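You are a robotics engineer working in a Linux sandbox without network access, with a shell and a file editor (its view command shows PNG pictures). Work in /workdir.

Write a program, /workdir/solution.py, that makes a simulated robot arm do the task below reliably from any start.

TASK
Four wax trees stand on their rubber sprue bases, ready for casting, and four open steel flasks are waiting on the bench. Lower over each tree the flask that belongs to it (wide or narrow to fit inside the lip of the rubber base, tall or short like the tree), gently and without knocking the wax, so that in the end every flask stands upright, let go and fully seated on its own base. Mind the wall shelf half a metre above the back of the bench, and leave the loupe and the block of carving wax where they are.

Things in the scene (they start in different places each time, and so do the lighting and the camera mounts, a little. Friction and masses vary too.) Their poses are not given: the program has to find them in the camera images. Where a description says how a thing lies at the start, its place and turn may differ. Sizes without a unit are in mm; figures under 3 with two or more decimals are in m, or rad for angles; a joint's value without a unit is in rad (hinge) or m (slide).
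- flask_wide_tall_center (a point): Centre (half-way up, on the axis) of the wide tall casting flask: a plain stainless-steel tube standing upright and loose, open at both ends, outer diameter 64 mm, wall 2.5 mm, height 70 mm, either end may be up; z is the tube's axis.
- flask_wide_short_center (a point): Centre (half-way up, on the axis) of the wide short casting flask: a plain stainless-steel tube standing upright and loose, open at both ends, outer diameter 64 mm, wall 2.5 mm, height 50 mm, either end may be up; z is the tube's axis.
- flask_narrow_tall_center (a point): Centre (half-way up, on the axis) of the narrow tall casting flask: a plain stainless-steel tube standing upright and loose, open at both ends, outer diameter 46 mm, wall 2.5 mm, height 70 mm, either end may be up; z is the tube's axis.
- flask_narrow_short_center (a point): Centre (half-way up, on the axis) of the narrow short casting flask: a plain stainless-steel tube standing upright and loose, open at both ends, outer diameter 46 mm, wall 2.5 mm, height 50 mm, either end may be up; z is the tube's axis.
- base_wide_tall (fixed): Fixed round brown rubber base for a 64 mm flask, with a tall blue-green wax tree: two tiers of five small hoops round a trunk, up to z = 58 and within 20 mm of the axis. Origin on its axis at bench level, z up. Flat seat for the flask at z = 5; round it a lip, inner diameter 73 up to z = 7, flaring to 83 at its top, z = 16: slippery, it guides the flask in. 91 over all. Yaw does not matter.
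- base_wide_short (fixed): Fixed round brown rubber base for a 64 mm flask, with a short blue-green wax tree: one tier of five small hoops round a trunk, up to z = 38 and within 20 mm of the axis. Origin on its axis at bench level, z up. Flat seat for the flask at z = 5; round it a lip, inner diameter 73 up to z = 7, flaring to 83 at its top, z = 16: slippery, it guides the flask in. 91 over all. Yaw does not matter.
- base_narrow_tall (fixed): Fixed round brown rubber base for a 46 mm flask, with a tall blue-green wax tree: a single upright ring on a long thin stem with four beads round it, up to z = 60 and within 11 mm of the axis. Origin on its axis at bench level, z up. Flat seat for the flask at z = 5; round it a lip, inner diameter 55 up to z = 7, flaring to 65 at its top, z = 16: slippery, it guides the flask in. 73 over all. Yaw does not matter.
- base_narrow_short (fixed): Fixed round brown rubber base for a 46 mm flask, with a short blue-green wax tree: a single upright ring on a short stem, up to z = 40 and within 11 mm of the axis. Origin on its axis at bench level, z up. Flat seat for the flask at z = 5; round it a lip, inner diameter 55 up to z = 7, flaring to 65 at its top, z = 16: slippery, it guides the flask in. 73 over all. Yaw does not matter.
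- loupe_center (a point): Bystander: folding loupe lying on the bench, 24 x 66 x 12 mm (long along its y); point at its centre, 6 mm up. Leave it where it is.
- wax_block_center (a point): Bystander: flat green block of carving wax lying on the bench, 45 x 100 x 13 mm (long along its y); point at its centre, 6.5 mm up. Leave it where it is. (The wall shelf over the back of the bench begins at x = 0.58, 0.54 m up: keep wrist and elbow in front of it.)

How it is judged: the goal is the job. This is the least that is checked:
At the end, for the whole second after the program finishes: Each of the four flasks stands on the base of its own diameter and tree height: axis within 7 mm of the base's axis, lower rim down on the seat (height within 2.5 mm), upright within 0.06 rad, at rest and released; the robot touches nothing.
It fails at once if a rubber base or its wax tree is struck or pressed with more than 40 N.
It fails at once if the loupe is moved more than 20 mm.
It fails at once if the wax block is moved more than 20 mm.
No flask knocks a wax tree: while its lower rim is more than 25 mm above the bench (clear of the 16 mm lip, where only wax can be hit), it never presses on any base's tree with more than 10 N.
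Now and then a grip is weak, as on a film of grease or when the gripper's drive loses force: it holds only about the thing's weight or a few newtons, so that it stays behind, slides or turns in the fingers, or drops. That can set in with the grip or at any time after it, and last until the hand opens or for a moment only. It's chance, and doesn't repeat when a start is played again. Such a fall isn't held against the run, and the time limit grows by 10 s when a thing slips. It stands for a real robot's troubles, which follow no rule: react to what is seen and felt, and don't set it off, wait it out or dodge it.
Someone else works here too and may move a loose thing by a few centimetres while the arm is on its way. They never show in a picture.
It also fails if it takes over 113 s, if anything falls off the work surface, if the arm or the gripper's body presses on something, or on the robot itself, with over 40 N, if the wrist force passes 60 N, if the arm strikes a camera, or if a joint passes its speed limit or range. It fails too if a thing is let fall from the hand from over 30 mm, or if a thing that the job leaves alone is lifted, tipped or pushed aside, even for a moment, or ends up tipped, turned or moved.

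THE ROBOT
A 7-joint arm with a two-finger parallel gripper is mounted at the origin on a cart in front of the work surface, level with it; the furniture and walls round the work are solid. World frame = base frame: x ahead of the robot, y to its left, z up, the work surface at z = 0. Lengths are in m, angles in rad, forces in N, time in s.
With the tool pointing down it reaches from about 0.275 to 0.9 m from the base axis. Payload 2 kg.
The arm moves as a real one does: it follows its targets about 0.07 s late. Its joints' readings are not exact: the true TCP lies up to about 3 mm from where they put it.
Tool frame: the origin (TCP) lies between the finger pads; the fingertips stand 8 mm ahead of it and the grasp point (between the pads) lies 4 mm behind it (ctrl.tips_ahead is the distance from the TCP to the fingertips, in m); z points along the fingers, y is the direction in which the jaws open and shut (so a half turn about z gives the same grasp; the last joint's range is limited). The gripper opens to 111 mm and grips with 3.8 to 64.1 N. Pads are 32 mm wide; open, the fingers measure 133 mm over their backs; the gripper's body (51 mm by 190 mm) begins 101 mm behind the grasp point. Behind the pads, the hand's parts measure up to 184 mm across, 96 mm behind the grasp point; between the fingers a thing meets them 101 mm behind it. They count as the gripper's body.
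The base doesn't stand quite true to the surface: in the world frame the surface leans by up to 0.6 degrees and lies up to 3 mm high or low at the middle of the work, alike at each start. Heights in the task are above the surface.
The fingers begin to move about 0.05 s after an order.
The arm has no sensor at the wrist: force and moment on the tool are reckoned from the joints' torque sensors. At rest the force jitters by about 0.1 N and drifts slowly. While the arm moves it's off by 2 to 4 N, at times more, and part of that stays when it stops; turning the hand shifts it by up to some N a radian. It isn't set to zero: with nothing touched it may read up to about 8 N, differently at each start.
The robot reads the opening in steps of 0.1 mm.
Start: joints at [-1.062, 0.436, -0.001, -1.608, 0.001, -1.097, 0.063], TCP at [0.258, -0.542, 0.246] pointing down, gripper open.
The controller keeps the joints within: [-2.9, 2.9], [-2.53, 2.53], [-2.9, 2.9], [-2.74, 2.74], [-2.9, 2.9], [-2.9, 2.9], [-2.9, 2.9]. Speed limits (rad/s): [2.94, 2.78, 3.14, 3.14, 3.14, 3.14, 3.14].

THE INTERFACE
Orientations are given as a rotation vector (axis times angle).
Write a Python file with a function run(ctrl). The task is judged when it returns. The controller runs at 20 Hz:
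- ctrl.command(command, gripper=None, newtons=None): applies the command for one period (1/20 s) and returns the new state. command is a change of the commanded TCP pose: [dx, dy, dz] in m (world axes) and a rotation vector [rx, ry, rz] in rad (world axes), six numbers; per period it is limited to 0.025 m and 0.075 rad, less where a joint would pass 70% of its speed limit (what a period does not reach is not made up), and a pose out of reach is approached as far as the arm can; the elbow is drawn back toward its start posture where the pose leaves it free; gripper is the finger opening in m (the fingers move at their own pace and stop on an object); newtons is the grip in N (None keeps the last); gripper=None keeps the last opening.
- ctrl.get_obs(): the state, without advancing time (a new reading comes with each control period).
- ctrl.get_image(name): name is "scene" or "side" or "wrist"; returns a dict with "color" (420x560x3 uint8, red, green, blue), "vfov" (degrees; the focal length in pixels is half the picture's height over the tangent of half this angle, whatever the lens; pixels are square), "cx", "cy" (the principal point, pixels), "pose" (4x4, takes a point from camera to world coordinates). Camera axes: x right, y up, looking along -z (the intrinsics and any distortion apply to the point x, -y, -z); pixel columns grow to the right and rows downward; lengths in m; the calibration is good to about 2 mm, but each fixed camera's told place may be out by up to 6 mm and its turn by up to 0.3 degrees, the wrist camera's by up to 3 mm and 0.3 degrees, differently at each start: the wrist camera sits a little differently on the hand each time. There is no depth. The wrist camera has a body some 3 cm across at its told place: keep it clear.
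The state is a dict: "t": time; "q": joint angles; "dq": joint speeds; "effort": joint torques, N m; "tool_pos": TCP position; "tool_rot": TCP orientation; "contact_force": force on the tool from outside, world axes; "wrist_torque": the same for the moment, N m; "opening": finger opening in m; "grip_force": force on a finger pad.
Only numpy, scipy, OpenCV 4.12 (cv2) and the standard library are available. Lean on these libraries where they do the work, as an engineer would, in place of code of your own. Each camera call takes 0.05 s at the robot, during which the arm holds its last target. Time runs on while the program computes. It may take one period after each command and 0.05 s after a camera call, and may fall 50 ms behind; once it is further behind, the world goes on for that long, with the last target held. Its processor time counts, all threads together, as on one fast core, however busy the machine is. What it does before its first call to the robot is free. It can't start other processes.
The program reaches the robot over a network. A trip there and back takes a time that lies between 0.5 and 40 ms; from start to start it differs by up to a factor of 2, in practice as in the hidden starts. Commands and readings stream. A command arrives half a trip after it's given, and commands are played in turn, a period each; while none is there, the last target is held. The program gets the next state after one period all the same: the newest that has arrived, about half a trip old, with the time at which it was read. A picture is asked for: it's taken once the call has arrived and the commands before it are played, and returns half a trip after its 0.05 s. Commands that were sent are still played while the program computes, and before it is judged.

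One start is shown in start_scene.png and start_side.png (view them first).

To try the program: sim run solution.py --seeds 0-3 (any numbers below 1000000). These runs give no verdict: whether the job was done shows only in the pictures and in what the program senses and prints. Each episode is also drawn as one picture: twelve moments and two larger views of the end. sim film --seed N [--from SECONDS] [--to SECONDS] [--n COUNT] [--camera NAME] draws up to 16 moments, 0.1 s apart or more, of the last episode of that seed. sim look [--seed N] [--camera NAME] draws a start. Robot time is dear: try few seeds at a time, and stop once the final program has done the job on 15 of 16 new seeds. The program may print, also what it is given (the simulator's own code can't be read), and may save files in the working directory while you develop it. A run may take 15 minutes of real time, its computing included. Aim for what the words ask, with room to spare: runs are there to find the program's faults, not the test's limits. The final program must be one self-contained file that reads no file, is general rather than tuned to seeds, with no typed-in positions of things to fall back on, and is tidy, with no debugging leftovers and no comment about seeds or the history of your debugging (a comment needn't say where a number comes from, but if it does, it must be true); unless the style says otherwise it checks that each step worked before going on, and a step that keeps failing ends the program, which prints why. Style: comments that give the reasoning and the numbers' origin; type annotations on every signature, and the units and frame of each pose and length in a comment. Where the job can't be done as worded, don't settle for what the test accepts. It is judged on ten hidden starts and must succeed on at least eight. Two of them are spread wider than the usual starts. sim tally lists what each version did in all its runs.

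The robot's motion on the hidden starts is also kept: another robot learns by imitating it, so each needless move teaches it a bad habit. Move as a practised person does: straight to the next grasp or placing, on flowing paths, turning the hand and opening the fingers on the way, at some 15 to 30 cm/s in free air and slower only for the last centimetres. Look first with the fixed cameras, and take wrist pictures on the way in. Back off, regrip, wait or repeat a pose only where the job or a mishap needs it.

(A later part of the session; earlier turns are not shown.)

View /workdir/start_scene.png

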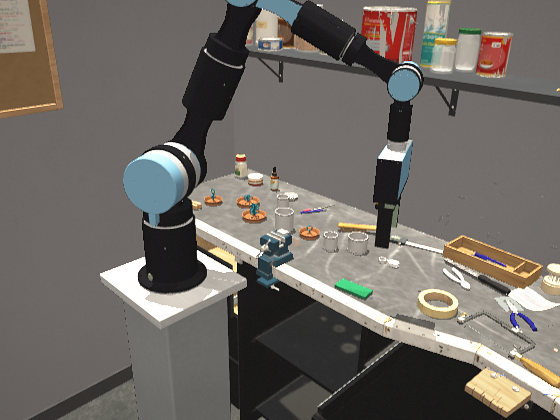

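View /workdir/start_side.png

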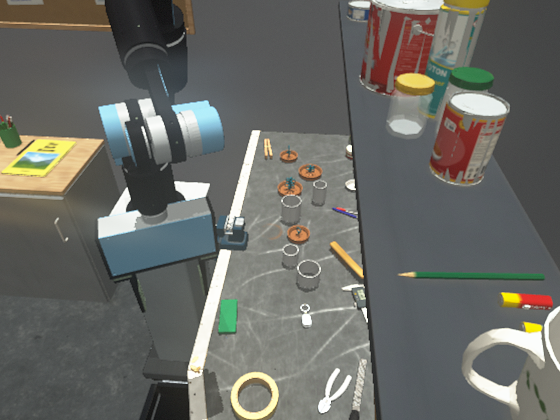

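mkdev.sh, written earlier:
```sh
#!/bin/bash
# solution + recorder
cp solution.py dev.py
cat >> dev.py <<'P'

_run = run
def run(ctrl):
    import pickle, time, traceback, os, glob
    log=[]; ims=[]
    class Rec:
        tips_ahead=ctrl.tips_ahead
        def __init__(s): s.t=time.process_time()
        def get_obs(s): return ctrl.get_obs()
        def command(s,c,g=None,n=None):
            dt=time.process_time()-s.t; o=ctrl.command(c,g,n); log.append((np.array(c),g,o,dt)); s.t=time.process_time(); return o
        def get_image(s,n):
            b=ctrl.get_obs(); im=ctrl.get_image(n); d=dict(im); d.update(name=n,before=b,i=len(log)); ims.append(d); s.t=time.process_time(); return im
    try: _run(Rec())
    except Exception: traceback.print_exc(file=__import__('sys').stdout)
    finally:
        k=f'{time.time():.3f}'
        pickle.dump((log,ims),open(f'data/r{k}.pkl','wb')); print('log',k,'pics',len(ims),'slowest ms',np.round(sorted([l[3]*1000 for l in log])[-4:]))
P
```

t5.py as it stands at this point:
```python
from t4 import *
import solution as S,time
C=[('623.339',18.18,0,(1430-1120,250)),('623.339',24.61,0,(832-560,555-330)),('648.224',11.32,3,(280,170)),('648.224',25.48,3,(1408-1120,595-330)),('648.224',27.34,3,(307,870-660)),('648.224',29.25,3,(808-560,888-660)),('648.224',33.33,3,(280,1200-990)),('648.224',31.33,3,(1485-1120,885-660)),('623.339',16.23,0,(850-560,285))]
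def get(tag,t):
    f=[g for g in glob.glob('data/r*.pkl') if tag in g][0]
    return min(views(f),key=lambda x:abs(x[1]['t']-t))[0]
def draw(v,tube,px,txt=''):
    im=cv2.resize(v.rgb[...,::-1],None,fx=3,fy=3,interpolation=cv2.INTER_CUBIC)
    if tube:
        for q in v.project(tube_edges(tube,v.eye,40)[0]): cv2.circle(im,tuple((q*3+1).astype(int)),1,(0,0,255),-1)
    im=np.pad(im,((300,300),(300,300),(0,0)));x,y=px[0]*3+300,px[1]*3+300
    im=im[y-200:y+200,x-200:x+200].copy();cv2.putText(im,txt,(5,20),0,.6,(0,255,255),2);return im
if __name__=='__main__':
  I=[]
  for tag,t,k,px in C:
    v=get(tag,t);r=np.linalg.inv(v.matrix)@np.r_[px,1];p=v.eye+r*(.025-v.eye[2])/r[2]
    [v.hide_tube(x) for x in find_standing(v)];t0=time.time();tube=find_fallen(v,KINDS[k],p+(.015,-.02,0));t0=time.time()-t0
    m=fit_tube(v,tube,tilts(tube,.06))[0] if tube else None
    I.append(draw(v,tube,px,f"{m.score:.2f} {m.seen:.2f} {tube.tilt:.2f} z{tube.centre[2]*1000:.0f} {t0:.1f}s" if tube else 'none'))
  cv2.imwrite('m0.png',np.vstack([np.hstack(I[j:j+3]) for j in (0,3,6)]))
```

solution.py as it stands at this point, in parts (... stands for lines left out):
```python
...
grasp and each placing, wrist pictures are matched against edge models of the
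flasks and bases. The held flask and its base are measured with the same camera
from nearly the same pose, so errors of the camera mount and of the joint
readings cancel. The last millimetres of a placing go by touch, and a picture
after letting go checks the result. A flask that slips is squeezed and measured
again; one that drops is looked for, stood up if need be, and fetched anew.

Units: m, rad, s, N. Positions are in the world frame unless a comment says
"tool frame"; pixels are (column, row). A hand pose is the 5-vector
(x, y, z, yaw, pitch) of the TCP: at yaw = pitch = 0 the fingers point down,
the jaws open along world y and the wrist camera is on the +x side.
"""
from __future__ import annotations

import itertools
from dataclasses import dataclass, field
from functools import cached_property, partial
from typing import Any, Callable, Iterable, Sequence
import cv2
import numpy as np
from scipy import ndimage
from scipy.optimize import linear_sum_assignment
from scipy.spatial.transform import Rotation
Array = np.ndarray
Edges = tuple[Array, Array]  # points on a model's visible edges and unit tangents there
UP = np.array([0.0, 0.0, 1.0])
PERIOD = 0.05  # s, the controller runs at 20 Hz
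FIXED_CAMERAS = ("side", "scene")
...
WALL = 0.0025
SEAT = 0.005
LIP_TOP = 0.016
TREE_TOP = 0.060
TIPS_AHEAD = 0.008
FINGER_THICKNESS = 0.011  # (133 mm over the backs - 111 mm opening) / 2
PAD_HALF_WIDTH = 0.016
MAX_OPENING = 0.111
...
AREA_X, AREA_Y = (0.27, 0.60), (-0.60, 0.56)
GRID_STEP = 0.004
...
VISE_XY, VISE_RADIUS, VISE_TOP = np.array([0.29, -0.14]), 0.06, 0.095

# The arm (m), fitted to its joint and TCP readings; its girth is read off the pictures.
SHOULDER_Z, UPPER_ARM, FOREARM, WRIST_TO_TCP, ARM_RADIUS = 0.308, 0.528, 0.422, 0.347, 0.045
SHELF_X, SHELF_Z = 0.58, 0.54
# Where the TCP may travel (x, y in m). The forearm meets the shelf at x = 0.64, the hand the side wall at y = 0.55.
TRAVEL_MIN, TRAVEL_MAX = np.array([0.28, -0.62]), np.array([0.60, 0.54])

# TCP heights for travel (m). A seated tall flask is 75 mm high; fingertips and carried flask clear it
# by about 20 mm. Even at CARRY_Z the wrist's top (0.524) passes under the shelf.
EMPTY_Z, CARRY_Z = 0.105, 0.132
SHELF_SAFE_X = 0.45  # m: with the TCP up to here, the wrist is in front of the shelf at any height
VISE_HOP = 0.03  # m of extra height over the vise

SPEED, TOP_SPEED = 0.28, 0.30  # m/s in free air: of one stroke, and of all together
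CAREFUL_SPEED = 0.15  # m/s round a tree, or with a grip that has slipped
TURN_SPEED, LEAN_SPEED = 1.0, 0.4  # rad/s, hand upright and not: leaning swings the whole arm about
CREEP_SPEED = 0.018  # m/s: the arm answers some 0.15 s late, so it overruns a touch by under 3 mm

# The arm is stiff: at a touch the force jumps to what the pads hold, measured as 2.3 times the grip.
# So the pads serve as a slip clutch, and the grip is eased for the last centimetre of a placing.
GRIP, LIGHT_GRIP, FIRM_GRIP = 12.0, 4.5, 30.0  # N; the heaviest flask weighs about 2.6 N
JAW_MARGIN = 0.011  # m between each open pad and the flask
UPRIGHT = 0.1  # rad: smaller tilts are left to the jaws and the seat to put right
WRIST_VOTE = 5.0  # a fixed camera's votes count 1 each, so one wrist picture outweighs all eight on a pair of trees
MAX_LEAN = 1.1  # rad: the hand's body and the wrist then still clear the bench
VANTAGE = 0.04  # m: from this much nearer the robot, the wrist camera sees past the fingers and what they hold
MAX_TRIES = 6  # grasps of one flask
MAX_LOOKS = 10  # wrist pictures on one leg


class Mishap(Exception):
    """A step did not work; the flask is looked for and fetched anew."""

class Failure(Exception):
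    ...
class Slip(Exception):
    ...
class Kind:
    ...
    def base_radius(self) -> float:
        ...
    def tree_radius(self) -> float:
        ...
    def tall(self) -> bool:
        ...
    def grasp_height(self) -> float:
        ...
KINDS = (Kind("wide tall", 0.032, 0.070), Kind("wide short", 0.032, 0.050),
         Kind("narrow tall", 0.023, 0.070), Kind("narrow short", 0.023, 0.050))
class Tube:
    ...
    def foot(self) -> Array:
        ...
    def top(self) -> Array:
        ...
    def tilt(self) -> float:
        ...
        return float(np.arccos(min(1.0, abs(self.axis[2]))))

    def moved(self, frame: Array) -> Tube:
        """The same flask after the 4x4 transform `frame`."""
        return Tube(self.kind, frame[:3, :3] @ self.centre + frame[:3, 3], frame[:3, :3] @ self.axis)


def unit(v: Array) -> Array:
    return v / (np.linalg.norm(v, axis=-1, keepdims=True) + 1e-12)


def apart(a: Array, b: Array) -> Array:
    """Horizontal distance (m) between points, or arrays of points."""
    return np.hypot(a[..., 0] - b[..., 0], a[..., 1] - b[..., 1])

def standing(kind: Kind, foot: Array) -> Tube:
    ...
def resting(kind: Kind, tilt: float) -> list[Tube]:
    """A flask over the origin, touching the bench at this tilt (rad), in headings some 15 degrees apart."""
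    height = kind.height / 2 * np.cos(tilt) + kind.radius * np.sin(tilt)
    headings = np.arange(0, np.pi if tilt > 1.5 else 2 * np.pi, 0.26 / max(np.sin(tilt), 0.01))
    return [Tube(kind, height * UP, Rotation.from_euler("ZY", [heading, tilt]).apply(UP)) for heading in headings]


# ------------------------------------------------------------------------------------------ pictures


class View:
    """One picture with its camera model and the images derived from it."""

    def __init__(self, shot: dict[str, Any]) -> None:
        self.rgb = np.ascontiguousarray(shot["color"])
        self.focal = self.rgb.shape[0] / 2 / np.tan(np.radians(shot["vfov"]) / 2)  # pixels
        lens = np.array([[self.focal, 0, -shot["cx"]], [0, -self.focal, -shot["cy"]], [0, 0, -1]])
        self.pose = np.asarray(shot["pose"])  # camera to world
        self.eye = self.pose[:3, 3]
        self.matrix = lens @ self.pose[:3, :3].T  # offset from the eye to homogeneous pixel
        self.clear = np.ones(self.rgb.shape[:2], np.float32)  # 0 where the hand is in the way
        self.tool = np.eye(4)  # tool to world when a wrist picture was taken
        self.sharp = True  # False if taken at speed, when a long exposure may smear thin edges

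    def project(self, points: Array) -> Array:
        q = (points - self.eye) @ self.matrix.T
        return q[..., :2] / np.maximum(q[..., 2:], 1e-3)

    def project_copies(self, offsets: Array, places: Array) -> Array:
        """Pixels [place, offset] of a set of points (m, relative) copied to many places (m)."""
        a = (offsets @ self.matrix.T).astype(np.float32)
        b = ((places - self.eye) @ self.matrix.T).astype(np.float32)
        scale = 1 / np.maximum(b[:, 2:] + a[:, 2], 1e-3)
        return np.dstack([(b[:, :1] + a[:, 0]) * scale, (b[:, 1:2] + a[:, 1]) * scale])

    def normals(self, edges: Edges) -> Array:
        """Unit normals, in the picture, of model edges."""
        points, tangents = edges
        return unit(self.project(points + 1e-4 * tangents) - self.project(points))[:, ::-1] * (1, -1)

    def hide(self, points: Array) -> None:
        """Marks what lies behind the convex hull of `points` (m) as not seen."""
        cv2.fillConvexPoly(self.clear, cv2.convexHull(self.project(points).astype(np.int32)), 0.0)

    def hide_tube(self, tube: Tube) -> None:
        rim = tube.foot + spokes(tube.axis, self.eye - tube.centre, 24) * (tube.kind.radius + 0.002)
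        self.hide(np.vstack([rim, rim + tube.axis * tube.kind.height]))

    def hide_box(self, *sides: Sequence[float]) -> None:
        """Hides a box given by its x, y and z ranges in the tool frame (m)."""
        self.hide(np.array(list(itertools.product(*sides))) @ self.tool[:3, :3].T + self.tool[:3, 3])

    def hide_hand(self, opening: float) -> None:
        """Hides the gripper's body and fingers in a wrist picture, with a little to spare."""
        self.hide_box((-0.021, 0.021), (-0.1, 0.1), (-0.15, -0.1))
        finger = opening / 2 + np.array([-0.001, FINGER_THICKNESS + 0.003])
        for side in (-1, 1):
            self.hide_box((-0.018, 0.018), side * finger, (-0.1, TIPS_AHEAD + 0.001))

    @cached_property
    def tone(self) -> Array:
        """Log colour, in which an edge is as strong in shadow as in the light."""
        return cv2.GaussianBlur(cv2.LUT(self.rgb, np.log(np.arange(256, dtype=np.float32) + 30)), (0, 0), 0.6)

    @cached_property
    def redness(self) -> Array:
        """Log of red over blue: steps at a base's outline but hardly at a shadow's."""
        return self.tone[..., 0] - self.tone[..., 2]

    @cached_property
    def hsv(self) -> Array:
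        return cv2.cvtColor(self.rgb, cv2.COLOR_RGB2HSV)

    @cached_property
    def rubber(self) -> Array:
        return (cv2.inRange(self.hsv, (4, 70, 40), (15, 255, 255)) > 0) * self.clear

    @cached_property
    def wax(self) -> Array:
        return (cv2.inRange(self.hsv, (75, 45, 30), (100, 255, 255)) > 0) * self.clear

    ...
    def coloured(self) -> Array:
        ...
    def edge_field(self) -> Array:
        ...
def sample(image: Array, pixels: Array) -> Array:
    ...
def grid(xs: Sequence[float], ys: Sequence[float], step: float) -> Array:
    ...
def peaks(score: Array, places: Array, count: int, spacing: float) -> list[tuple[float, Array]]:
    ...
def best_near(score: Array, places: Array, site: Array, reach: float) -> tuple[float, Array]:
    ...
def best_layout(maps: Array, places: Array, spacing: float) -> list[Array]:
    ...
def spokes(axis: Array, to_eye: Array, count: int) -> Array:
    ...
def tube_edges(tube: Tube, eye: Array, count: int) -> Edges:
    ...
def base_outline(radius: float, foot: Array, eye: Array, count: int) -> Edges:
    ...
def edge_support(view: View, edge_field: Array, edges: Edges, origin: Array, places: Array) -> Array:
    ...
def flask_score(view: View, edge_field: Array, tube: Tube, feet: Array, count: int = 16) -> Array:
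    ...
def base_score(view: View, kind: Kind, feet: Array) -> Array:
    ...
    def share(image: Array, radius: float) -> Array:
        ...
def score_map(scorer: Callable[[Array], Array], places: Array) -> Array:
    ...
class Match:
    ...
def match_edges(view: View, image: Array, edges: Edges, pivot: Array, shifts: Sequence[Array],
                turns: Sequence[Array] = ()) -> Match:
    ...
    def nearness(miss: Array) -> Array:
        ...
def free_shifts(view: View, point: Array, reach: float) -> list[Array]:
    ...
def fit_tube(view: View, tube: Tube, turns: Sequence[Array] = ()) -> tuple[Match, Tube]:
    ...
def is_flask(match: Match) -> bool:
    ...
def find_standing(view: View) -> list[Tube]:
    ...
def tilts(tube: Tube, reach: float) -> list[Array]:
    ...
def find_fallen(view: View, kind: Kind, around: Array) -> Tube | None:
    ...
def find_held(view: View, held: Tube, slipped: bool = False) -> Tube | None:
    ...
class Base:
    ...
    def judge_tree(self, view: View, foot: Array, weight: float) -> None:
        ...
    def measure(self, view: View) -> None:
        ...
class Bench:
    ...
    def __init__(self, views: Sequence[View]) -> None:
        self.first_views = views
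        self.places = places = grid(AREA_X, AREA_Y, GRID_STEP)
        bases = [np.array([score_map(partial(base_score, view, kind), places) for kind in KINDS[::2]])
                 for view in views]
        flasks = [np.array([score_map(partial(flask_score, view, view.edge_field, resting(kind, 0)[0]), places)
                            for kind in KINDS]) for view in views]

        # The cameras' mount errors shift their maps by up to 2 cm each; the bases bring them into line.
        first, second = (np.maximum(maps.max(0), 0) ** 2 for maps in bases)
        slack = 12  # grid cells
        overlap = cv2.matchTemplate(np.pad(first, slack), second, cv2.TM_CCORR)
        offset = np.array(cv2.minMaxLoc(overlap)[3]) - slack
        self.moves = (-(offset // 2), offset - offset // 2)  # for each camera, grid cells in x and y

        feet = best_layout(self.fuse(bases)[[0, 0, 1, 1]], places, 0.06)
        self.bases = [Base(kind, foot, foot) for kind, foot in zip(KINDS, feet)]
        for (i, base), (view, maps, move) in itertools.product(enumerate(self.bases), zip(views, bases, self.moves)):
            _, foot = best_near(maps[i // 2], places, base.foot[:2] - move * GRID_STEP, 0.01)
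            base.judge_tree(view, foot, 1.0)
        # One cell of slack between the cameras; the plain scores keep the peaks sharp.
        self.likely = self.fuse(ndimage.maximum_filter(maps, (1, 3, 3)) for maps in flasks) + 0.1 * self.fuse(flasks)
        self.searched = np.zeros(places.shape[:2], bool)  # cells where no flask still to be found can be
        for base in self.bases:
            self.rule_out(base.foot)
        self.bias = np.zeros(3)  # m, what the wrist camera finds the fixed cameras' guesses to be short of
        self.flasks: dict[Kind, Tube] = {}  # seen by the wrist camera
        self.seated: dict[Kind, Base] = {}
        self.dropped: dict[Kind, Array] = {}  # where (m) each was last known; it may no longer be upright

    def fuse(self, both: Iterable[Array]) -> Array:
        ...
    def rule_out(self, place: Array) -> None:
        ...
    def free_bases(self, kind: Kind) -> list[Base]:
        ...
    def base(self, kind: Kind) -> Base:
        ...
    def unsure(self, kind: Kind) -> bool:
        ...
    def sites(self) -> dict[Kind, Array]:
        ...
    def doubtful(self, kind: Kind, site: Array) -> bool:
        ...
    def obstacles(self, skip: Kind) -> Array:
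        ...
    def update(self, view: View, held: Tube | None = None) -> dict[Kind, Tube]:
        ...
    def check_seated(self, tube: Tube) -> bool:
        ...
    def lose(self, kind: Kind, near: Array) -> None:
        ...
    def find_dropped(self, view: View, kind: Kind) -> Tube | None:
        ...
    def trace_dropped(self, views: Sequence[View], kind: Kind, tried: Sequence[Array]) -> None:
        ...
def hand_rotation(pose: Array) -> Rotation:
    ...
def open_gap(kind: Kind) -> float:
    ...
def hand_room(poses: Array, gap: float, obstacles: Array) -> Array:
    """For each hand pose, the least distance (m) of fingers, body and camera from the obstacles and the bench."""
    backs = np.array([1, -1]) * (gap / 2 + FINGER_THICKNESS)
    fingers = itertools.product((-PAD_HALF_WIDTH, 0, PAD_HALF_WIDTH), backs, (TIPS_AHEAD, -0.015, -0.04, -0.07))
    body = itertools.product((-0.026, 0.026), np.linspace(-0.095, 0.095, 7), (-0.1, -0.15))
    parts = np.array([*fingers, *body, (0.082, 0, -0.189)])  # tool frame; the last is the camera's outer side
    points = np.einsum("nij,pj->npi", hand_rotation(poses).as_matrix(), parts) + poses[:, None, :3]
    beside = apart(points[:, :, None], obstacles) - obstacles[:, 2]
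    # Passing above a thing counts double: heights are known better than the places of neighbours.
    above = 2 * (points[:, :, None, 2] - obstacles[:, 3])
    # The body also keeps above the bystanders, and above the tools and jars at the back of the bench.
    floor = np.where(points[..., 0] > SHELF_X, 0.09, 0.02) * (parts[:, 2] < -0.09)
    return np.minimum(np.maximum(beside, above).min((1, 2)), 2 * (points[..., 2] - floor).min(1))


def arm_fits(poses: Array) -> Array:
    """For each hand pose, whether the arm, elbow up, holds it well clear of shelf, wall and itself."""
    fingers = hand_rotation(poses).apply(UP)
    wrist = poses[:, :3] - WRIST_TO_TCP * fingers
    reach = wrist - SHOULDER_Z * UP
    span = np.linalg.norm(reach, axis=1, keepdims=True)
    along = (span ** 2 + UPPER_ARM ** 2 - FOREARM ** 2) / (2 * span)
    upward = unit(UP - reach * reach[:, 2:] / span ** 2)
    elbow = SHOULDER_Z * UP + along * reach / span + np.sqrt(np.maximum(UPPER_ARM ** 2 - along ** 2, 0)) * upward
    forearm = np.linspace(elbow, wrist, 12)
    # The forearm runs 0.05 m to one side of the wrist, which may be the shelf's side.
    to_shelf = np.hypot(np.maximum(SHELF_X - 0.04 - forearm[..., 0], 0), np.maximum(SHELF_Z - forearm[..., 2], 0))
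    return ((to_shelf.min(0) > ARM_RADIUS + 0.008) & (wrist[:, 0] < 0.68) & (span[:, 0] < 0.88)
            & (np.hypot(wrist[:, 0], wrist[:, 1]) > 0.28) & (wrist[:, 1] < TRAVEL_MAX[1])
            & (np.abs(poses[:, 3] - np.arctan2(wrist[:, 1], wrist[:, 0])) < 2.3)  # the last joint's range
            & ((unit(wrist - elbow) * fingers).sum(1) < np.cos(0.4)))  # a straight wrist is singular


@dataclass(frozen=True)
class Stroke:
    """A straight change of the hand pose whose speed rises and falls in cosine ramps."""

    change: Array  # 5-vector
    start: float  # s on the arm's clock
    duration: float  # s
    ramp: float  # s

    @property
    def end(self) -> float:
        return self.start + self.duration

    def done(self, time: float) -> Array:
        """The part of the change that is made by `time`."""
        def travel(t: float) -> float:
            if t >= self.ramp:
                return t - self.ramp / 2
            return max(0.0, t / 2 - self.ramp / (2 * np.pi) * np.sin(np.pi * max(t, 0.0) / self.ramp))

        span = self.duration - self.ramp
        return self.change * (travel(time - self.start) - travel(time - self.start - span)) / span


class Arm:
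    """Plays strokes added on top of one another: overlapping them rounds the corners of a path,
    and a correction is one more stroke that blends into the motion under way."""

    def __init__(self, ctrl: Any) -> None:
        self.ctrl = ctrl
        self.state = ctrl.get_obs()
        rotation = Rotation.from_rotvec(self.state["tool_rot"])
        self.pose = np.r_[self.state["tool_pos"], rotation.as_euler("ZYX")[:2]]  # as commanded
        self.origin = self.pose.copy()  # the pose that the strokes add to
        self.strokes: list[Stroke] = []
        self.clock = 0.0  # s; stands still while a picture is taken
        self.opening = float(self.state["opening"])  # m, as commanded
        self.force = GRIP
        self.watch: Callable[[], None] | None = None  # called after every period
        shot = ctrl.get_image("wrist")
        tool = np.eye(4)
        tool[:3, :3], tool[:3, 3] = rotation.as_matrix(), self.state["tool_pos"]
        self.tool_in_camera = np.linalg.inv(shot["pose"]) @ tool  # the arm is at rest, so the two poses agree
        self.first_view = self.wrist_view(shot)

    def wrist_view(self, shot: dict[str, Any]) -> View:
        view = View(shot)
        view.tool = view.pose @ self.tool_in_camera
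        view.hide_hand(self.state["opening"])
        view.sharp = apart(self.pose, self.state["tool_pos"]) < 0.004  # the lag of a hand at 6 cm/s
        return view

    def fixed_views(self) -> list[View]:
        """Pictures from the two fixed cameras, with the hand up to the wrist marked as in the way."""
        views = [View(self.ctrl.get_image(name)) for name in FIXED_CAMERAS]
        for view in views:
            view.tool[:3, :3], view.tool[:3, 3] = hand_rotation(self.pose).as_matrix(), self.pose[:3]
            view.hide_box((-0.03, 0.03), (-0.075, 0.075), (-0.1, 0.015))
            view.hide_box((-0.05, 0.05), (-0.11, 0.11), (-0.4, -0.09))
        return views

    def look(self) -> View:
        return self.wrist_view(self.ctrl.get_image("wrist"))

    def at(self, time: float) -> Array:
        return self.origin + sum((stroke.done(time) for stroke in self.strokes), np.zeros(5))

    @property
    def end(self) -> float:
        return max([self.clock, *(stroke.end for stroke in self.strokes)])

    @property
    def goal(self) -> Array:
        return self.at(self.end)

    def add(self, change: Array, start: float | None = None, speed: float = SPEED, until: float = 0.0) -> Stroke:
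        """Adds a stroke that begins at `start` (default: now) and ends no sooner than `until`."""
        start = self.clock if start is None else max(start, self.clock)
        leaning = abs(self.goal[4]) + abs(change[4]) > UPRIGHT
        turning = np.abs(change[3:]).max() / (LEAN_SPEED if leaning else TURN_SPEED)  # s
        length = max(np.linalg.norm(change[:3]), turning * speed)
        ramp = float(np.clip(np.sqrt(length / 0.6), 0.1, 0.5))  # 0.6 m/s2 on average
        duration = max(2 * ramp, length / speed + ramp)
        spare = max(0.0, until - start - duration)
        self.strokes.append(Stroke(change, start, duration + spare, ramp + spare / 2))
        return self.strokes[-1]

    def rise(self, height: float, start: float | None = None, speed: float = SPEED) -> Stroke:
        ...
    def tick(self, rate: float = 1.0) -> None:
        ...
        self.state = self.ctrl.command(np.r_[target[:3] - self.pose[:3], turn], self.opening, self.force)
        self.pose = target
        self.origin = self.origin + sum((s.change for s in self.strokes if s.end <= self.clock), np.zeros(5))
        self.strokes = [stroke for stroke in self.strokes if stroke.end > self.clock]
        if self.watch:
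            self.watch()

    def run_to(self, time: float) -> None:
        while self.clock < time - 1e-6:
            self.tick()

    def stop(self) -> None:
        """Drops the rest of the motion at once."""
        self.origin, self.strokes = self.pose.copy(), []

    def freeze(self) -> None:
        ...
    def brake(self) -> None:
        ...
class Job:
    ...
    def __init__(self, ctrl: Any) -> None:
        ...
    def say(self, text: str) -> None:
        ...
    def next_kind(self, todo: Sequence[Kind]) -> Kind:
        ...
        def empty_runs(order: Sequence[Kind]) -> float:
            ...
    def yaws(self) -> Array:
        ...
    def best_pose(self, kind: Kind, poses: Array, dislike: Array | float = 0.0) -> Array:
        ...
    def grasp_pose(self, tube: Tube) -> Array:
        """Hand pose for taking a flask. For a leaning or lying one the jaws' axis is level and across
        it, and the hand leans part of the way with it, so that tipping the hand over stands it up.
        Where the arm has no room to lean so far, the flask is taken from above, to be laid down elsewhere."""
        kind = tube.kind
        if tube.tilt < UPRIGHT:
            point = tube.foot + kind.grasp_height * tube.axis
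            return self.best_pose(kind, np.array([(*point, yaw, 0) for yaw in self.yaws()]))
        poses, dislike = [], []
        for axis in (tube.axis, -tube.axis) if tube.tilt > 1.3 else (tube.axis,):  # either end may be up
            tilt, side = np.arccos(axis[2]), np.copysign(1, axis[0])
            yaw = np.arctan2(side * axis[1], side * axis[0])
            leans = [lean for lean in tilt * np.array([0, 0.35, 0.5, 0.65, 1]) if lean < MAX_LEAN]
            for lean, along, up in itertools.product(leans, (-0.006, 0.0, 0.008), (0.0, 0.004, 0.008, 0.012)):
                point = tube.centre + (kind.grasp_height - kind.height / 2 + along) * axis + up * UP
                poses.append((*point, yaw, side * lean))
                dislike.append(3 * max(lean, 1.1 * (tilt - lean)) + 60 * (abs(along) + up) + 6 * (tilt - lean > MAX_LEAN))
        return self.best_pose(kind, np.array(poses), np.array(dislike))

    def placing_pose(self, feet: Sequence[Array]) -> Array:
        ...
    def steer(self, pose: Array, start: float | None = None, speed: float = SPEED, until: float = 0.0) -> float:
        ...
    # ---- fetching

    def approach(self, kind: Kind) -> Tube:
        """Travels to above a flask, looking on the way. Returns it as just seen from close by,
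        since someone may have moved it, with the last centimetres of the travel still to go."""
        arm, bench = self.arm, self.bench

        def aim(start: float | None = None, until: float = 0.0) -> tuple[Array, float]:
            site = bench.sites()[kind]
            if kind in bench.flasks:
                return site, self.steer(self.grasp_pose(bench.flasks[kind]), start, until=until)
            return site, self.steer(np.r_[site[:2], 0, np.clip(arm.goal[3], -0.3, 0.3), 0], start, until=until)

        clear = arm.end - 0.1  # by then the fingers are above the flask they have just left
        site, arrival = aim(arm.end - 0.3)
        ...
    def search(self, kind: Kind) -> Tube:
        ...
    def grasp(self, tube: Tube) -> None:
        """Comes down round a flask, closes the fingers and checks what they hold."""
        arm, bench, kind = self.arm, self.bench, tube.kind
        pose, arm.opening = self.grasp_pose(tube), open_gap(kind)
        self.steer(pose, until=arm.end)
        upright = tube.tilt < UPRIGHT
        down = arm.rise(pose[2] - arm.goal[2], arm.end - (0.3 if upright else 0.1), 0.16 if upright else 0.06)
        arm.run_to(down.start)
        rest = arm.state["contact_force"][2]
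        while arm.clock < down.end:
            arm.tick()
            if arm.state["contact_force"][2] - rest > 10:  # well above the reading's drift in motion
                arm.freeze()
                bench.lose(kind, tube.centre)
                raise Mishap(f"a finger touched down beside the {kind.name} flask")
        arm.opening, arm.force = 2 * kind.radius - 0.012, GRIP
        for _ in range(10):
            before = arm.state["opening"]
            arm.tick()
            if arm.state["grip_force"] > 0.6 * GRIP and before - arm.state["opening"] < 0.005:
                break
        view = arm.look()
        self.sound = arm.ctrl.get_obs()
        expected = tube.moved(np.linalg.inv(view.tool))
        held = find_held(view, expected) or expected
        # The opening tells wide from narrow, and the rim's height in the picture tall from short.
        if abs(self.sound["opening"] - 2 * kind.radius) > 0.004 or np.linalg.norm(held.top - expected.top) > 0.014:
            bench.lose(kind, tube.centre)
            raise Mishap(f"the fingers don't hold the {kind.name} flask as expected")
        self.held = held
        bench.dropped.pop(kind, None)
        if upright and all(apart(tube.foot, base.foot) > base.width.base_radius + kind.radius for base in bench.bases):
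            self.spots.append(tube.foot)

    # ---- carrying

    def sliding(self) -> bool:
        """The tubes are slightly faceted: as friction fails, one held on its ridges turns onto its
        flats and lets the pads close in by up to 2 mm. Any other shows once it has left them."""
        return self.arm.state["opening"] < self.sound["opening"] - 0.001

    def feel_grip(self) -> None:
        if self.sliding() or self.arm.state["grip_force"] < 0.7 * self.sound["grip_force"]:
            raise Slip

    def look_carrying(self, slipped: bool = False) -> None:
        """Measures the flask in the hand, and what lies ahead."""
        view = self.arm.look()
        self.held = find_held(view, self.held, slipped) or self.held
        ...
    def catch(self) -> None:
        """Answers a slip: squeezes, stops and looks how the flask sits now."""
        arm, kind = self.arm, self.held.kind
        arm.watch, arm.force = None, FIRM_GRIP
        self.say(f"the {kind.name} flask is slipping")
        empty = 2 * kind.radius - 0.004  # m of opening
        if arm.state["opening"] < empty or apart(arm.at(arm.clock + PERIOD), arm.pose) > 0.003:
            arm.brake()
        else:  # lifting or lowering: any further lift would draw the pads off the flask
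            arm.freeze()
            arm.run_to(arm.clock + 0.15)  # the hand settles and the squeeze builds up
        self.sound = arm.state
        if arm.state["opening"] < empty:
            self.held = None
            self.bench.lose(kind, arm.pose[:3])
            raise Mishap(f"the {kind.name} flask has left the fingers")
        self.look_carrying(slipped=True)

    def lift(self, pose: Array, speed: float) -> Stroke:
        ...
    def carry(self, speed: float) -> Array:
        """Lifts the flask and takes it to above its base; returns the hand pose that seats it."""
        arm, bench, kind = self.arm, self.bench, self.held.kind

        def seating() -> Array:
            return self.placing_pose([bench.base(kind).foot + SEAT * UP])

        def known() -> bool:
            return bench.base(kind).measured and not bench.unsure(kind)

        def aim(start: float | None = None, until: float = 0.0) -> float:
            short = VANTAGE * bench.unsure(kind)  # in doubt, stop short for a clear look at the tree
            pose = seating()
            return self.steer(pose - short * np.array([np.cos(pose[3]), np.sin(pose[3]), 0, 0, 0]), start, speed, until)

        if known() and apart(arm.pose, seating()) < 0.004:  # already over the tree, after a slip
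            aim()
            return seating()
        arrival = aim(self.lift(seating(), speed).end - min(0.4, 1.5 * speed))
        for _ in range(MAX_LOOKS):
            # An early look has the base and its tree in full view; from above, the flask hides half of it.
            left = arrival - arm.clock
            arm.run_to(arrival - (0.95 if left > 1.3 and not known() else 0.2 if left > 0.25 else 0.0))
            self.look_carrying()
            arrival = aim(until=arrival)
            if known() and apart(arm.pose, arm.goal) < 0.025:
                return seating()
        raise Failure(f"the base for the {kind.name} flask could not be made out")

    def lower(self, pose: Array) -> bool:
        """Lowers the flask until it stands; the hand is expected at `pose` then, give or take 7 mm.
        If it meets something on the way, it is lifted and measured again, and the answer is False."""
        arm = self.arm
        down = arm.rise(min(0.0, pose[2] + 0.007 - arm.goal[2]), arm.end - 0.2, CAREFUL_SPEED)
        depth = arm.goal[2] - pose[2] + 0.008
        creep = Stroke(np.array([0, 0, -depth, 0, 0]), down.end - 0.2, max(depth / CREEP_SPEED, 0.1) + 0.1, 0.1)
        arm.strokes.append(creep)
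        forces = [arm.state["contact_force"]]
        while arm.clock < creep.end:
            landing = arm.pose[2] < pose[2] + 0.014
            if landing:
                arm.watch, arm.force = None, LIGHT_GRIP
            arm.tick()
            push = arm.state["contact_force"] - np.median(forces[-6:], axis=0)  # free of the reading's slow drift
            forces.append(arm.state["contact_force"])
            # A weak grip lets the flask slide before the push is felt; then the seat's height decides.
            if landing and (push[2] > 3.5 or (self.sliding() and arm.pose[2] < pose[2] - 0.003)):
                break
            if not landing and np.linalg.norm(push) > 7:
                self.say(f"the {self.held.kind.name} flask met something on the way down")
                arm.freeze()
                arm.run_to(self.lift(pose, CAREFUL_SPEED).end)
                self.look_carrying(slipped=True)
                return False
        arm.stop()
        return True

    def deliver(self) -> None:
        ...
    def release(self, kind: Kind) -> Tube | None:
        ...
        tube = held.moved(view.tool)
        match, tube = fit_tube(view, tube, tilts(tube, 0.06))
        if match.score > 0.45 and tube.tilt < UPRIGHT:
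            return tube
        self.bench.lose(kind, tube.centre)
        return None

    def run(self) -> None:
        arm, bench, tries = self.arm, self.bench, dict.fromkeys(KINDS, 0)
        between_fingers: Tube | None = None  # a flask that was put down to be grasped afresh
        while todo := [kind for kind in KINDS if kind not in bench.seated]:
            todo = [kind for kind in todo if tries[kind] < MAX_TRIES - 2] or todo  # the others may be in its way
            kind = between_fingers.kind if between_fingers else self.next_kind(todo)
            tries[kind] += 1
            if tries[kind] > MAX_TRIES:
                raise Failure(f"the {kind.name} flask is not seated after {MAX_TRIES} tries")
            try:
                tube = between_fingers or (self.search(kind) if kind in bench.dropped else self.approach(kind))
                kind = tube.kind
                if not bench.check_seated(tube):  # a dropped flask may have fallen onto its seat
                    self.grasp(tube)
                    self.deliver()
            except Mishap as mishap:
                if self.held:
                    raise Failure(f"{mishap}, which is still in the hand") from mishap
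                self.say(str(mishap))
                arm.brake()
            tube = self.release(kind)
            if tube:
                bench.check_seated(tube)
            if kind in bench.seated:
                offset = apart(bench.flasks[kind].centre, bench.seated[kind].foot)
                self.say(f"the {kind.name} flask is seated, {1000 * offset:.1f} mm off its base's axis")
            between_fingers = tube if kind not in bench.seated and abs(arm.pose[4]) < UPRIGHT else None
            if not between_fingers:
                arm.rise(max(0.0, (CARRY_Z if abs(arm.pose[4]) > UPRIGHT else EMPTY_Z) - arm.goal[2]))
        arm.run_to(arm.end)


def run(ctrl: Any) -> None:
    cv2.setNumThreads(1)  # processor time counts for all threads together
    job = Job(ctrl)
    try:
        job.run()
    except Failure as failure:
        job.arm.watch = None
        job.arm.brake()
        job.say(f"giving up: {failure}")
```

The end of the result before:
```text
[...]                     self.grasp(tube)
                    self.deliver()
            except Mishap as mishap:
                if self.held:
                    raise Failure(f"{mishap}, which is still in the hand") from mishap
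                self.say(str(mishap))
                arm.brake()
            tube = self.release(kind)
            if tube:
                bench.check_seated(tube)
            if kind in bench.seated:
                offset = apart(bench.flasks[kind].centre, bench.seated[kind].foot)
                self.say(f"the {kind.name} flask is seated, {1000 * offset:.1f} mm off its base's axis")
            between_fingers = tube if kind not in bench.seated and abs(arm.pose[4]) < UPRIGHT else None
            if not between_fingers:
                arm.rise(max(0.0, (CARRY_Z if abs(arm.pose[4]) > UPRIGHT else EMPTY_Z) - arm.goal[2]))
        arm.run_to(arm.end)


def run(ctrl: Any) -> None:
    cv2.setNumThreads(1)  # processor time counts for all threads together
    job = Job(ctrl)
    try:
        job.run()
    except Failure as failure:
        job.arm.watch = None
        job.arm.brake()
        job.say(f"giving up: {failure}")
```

```bash
cd /workdir && python3 - <<'P'
s=open('solution.py').read()
def rep(a,b):
    global s
    assert s.count(a)==1,(s.count(a),a)
    s=s.replace(a,b)
a=s.index("        empty = 2 * kind.radius - 0.004");b=s.index("            self.held = None\n            self.bench.lose(kind, arm.pose[:3])")
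s=s[:a]+'''
        def empty() -> bool:
            return arm.state["opening"] < 2 * kind.radius - 0.004 and arm.state["grip_force"] < 1.0

        gone, step = empty(), arm.at(arm.clock + PERIOD) - arm.pose
        if gone:
            arm.opening = open_gap(kind)  # closed fingers could come down on its rim
        if np.hypot(*step[:2]) > 0.003 or (gone and step[2] > 0):
            arm.brake()
        else:  # going up would draw the pads off the flask, and going down might ram it
            arm.freeze()
            arm.run_to(arm.clock + 0.15)  # the hand settles and the squeeze builds up
        self.sound = arm.state
        if gone or empty():
'''+s[b:]
rep('''                dislike.append(3 * max(lean, 1.1 * (tilt - lean)) + 60 * (abs(along) + up) + 6 * (tilt - lean > MAX_LEAN))
''','''                left = tilt - lean  # rad, the lean it will take to put it down upright
                dislike.append(3 * max(lean, 1.1 * left) + 60 * (abs(along) + up) + 6 * (left > MAX_LEAN))
''')
rep("""fingertips and carried flask clear it
# by about 20 mm.""","""fingertips and carried flask clear it
# by 16 mm or more.""")
rep("""UPRIGHT = 0.1  # rad: smaller tilts are left to the jaws and the seat to put right
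WRIST_VOTE = 5.0  # a fixed camera's votes count 1 each, so one wrist picture outweighs all eight on a pair of trees
MAX_LEAN = 1.1  # rad: the hand's body and the wrist then still clear the bench
""","""UPRIGHT = 0.1  # rad: smaller tilts are left to the jaws and the seat to put right
MAX_LEAN = 1.1  # rad: the hand's body and the wrist then still clear the bench

WRIST_VOTE = 5.0  # on a tree's height: a wrist picture's two votes can outweigh the fixed cameras' eight on a pair
""")
rep('''Units: m, rad, s, N. Positions are in the world frame unless a comment says
"tool frame"; pixels are (column, row).''','''Units: m, rad, s, N. Positions are in the world frame unless a comment says
"tool frame"; pixels are (column, row); `start` and `until` are times on the
arm's clock.''')
rep(''' A hand pose is the 5-vector
(x, y, z, yaw, pitch) of the TCP: at yaw = pitch = 0 the fingers point down,
the jaws open along world y and the wrist camera is on the +x side.''',''' A hand pose is the 5-vector (x, y, z, yaw, pitch) of the TCP in
the world frame: at yaw = pitch = 0 the fingers point down, the jaws open along
world y and the wrist camera is on the +x side.''')
rep('''def unit(v: Array) -> Array:
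''','''def unit(v: Array) -> Array:
    """A vector, or an array of vectors, scaled to length 1."""
''')
rep('''    def project(self, points: Array) -> Array:
''','''    def project(self, points: Array) -> Array:
        """Pixels of world points (m)."""
''')
rep('''    def hide_tube(self, tube: Tube) -> None:
''','''    def hide_tube(self, tube: Tube) -> None:
        """Hides what lies behind a flask (world frame), with 2 mm to spare."""
''')
rep('''"""Hides the gripper's body and fingers in a wrist picture, with a little to spare."""''','''"""Hides the gripper's body and fingers, at this opening (m), in a wrist picture, with a little to spare."""''')
rep('''    def rubber(self) -> Array:
''','''    def rubber(self) -> Array:
        """1 where the colour is the bases' orange-brown (OpenCV hues run from 0 to 180)."""
''')
rep('''    def wax(self) -> Array:
''','''    def wax(self) -> Array:
        """1 where the colour is the trees' blue-green."""
''')
rep('''    def wrist_view(self, shot: dict[str, Any]) -> View:
''','''    def wrist_view(self, shot: dict[str, Any]) -> View:
        """A wrist picture with the hand marked. The hand's pose comes from the picture's own, as the state is older."""
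''')
rep('''    def look(self) -> View:
''','''    def look(self) -> View:
        """Takes a wrist picture."""
''')
rep('''    def at(self, time: float) -> Array:
''','''    def at(self, time: float) -> Array:
        """The hand pose planned for `time` (s)."""
''')
rep('''    def end(self) -> float:
        return max([self.clock''','''    def end(self) -> float:
        """When (s) the planned motion is over."""
        return max([self.clock''')
rep('''    def goal(self) -> Array:
''','''    def goal(self) -> Array:
        """The hand pose in which the planned motion ends."""
''')
rep('''    def run_to(self, time: float) -> None:
''','''    def run_to(self, time: float) -> None:
        """Plays the motion up to `time` (s)."""
''')
rep('''"""Adds a stroke that begins at `start` (default: now) and ends no sooner than `until`."""''','''"""Adds a change of the hand pose at `speed` (m/s) that begins at `start` (default: now)
        and ends no sooner than `until`."""''')
rep('''    def feel_grip(self) -> None:
''','''    def feel_grip(self) -> None:
        """Runs after every period of a carry. A sound grip's force stays within some 10 %."""
''')
rep('''    def run(self) -> None:
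        arm, bench, tries''','''    def run(self) -> None:
        """One pass of the loop is one grasp: find, take, put down, let go, check."""
        arm, bench, tries''')
rep('''def run(ctrl: Any) -> None:
''','''def run(ctrl: Any) -> None:
    """Entry point: does the job, or stops the arm and prints why it could not."""
''')
rep('''"""For each hand pose, the least distance (m) of fingers, body and camera from the obstacles and the bench."""''','''"""For each hand pose, the least distance (m) of the fingers, open by `gap` (m), the body and the camera
    from the bench and from the obstacles, rows (x, y, radius, top) in m."""''')
rep('''        def aim(start: float | None = None, until: float = 0.0) -> tuple[Array, float]:
''','''        def aim(start: float | None = None, until: float = 0.0) -> tuple[Array, float]:
            """Heads for the best guess; returns that place (m) and the time of arrival (s)."""
''')
rep('''        def aim(start: float | None = None, until: float = 0.0) -> float:
            short = VANTAGE * bench.unsure(kind)  # in doubt, stop short for a clear look at the tree
''','''        def aim(start: float | None = None, until: float = 0.0) -> float:
            """Heads for the base, in doubt stopping short for a clear look at its tree; returns the arrival (s)."""
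            short = VANTAGE * bench.unsure(kind)  # m
''')
rep('''"""Lifts the flask and takes it to above its base; returns the hand pose that seats it."""''','''"""Lifts the flask and takes it at `speed` (m/s) to above its base; returns the hand pose that seats it."""''')
rep('''        arrival = aim(self.lift(seating(), speed).end - min(0.4, 1.5 * speed))
''','''        # The travel blends into the end of the lift; after a slip the flask may hang low, so less of it.
        arrival = aim(self.lift(seating(), speed).end - (0.4 if speed == SPEED else 0.2))
''')
rep('''            # A weak grip lets the flask slide before the push is felt; then the seat's height decides.
''','''            # 3.5 N is more than a flask's weight leaving the hand. A weak grip lets the flask slide
            # before such a push is felt; then the seat's height decides.
''')
rep('''        if abs(self.sound["opening"] - 2 * kind.radius) > 0.004 or''','''        if abs(self.sound["opening"] - 2 * kind.radius) > 0.004 or''')
rep('''        """The tubes are slightly faceted: as friction fails, one held on its ridges turns onto its
        flats and lets the pads close in by up to 2 mm. Any other shows once it has left them."""''','''        """The tubes are slightly faceted: as friction fails, one held on its ridges turns onto its flats and
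        lets the pads close in by 1.5 to 2.5 mm. One already on its flats is felt only as it leaves the pads."""''')
open('solution.py','w').write(s)
P
awk 'length>120{print FILENAME": "FNR": "length}' solution.py; python3 -c "import solution"; sed -n 1,17p solution.py; sed -n '/def catch/,/def lift/p' solution.py; grep -n -i "seed\|debug\|dbg" solution.py
cp solution.py final_a.py; sim run solution.py --seeds 100-103
```

```text
"""Lower each of four steel casting flasks over its own wax tree.

Plan: the two fixed cameras say roughly where everything is. On the way to each
grasp and each placing, wrist pictures are matched against edge models of the
flasks and bases. The held flask and its base are measured with the same camera
from nearly the same pose, so errors of the camera mount and of the joint
readings cancel. The last millimetres of a placing go by touch, and a picture
after letting go checks the result. A flask that slips is squeezed and measured
again; one that drops is looked for, stood up if need be, and fetched anew.

Units: m, rad, s, N. Positions are in the world frame unless a comment says
"tool frame"; pixels are (column, row); `start` and `until` are times on the
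arm's clock. A hand pose is the 5-vector (x, y, z, yaw, pitch) of the TCP in
the world frame: at yaw = pitch = 0 the fingers point down, the jaws open along
world y and the wrist camera is on the +x side.
"""
from __future__ import annotations
    def catch(self) -> None:
        """Answers a slip: squeezes, stops and looks how the flask sits now."""
        arm, kind = self.arm, self.held.kind
        arm.watch, arm.force = None, FIRM_GRIP
        self.say(f"the {kind.name} flask is slipping")

        def empty() -> bool:
            return arm.state["opening"] < 2 * kind.radius - 0.004 and arm.state["grip_force"] < 1.0

        gone, step = empty(), arm.at(arm.clock + PERIOD) - arm.pose
        if gone:
            arm.opening = open_gap(kind)  # closed fingers could come down on its rim
        if np.hypot(*step[:2]) > 0.003 or (gone and step[2] > 0):
            arm.brake()
        else:  # going up would draw the pads off the flask, and going down might ram it
            arm.freeze()
            arm.run_to(arm.clock + 0.15)  # the hand settles and the squeeze builds up
        self.sound = arm.state
        if gone or empty():
            self.held = None
            self.bench.lose(kind, arm.pose[:3])
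            raise Mishap(f"the {kind.name} flask has left the fingers")
        self.look_carrying(slipped=True)

    def lift(self, pose: Array, speed: float) -> Stroke:
seed 100: ran (30.39 s, 0.3 s of it while the program computed)
  peaks (forces smoothed over 0.04 s; joint_speed as a share of its limit): {'wrist_N': 8.31, 'joint_speed': 0.23}
  printed:
      3.5 s  the narrow short flask is slipping
      3.7 s  the narrow short flask has left the fingers
      9.1 s  the narrow short flask is seated, 0.8 mm off its base's axis
     15.6 s  the wide short flask is seated, 1.2 mm off its base's axis
     21.3 s  the narrow tall flask is seated, 1.0 mm off its base's axis
     28.4 s  the wide tall flask is seated, 0.8 mm off its base's axis
seed 101: ran (22.94 s, 0.24 s of it while the program computed)
  peaks (forces smoothed over 0.04 s; joint_speed as a share of its limit): {'wrist_N': 8.32, 'joint_speed': 0.22}
  printed:
      6.0 s  the wide short flask is seated, 1.5 mm off its base's axis
     11.6 s  the wide tall flask is seated, 1.6 mm off its base's axis
     16.3 s  the narrow short flask is seated, 0.9 mm off its base's axis
     20.9 s  the narrow tall flask is seated, 0.6 mm off its base's axis
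seed 102: ran (26.52 s, 0.33 s of it while the program computed)
  peaks (forces smoothed over 0.04 s; joint_speed as a share of its limit): {'wrist_N': 8.44, 'joint_speed': 0.22}; upsets: ['flask_wide_tall was moved 26 mm at 6.2 s']
  printed:
      7.2 s  the narrow short flask is seated, 1.7 mm off its base's axis
     14.0 s  the narrow tall flask is seated, 1.5 mm off its base's axis
     19.7 s  the wide short flask is seated, 1.1 mm off its base's axis
     24.5 s  the wide tall flask is seated, 1.1 mm off its base's axis
seed 103: ran (27.0 s, 0.31 s of it while the program computed)
  peaks (forces smoothed over 0.04 s; joint_speed as a share of its limit): {'wrist_N': 7.47, 'joint_speed': 0.22}; upsets: ['flask_wide_tall was moved 18 mm at 4.4 s']
  printed:
      7.7 s  the narrow short flask is seated, 1.2 mm off its base's axis
     13.4 s  the wide short flask is seated, 1.2 mm off its base's axis
     18.9 s  the narrow tall flask is seated, 1.6 mm off its base's axis
     25.0 s  the wide tall flask is seated, 1.2 mm off its base's axis
seed 100 drawn, picture: /workdir/pics/film_51_100.png
seed 101 drawn, picture: /workdir/pics/film_51_101.png
seed 102 drawn, picture: /workdir/pics/film_51_102.png
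seed 103 drawn, picture: /workdir/pics/film_51_103.png
4 run
```

View /workdir/pics/film_51_100.png

```bash
cd /workdir && ./mkdev.sh 2 && python3 - <<'P'
s=open('dev.py').read()
# test-only: no fixed-camera tree votes (forces the clear look), and drops during the descent
s=s.replace("base.judge_tree(view, foot, 1.0)","base.judge_tree(view, foot, 0.0)")
s=s.replace("o['tool_pos'][2]>.12 and np.hypot(c[0],c[1])>.008","o['tool_pos'][2]<(.125,.1)[_st['count']%2] and o['tool_pos'][2]>.08 and c[2]<-.003 and o['t']>_st.get('t',-9)+9").replace("random.random()<.07","True").replace("_st.update(left=1,","_st.update(t=o['t'],left=3,")
open('dev.py','w').write(s)
P
sim run dev.py --seeds 50,51 | grep -v drawn
```

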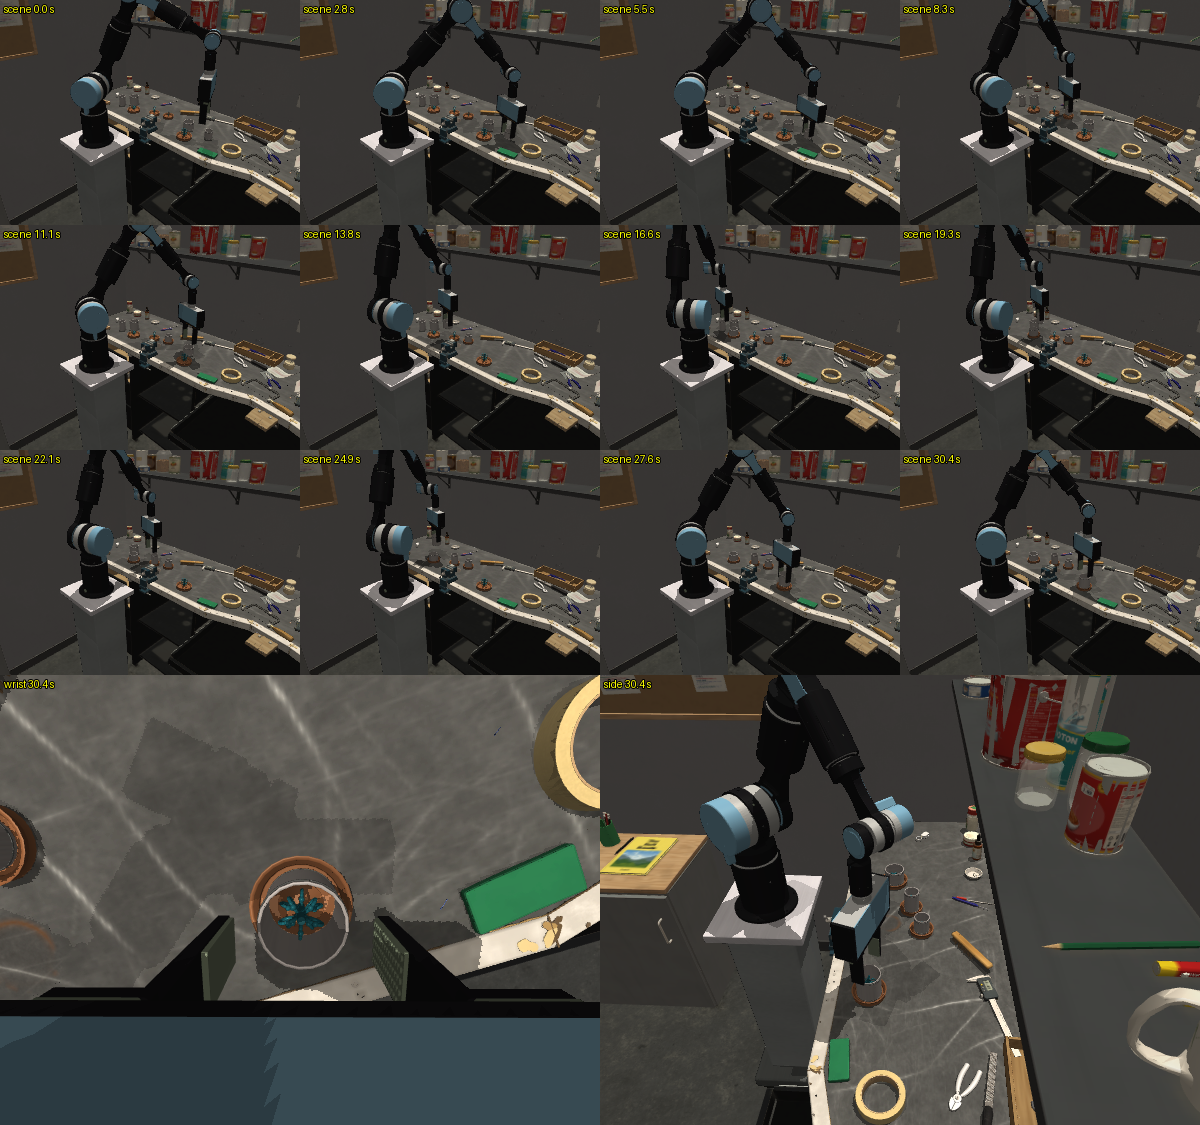

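```text
seed 50: ran (28.12 s, 0.27 s of it while the program computed)
  peaks (forces smoothed over 0.04 s; joint_speed as a share of its limit): {'wrist_N': 7.8, 'joint_speed': 0.26}
  printed:
    INJECT 4.78 [ 0.482 -0.201  0.124]
      4.9 s  the narrow tall flask is slipping
      5.2 s  the narrow tall flask is slipping
      5.4 s  the narrow tall flask has left the fingers
      6.1 s  the narrow tall flask is seated, 3.7 mm off its base's axis
     14.5 s  the wide tall flask is seated, 1.5 mm off its base's axis
    INJECT 20.06 [0.494 0.217 0.095]
     20.2 s  the wide short flask is slipping
     21.0 s  the wide short flask is seated, 3.9 mm off its base's axis
     26.1 s  the narrow short flask is seated, 0.8 mm off its base's axis
    log 1799218694.557 pics 28 slowest ms [ 60.  60.  74. 304.]
seed 51: ran (26.56 s, 0.28 s of it while the program computed)
  peaks (forces smoothed over 0.04 s; joint_speed as a share of its limit): {'wrist_N': 7.26, 'joint_speed': 0.24}
  printed:
    INJECT 5.36 [ 0.525 -0.03   0.124]
      5.5 s  the wide short flask is slipping
      5.8 s  the wide short flask is slipping
      6.0 s  the wide short flask has left the fingers
      6.7 s  the wide short flask is seated, 3.5 mm off its base's axis
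     11.8 s  the narrow short flask is seated, 1.0 mm off its base's axis
    INJECT 17.18 [0.489 0.267 0.093]
     17.3 s  the wide tall flask is slipping
     18.0 s  the wide tall flask is seated, 1.2 mm off its base's axis
     24.5 s  the narrow tall flask is seated, 1.0 mm off its base's axis
    log 1799218665.622 pics 24 slowest ms [ 52.  56.  67. 324.]
2 run
```

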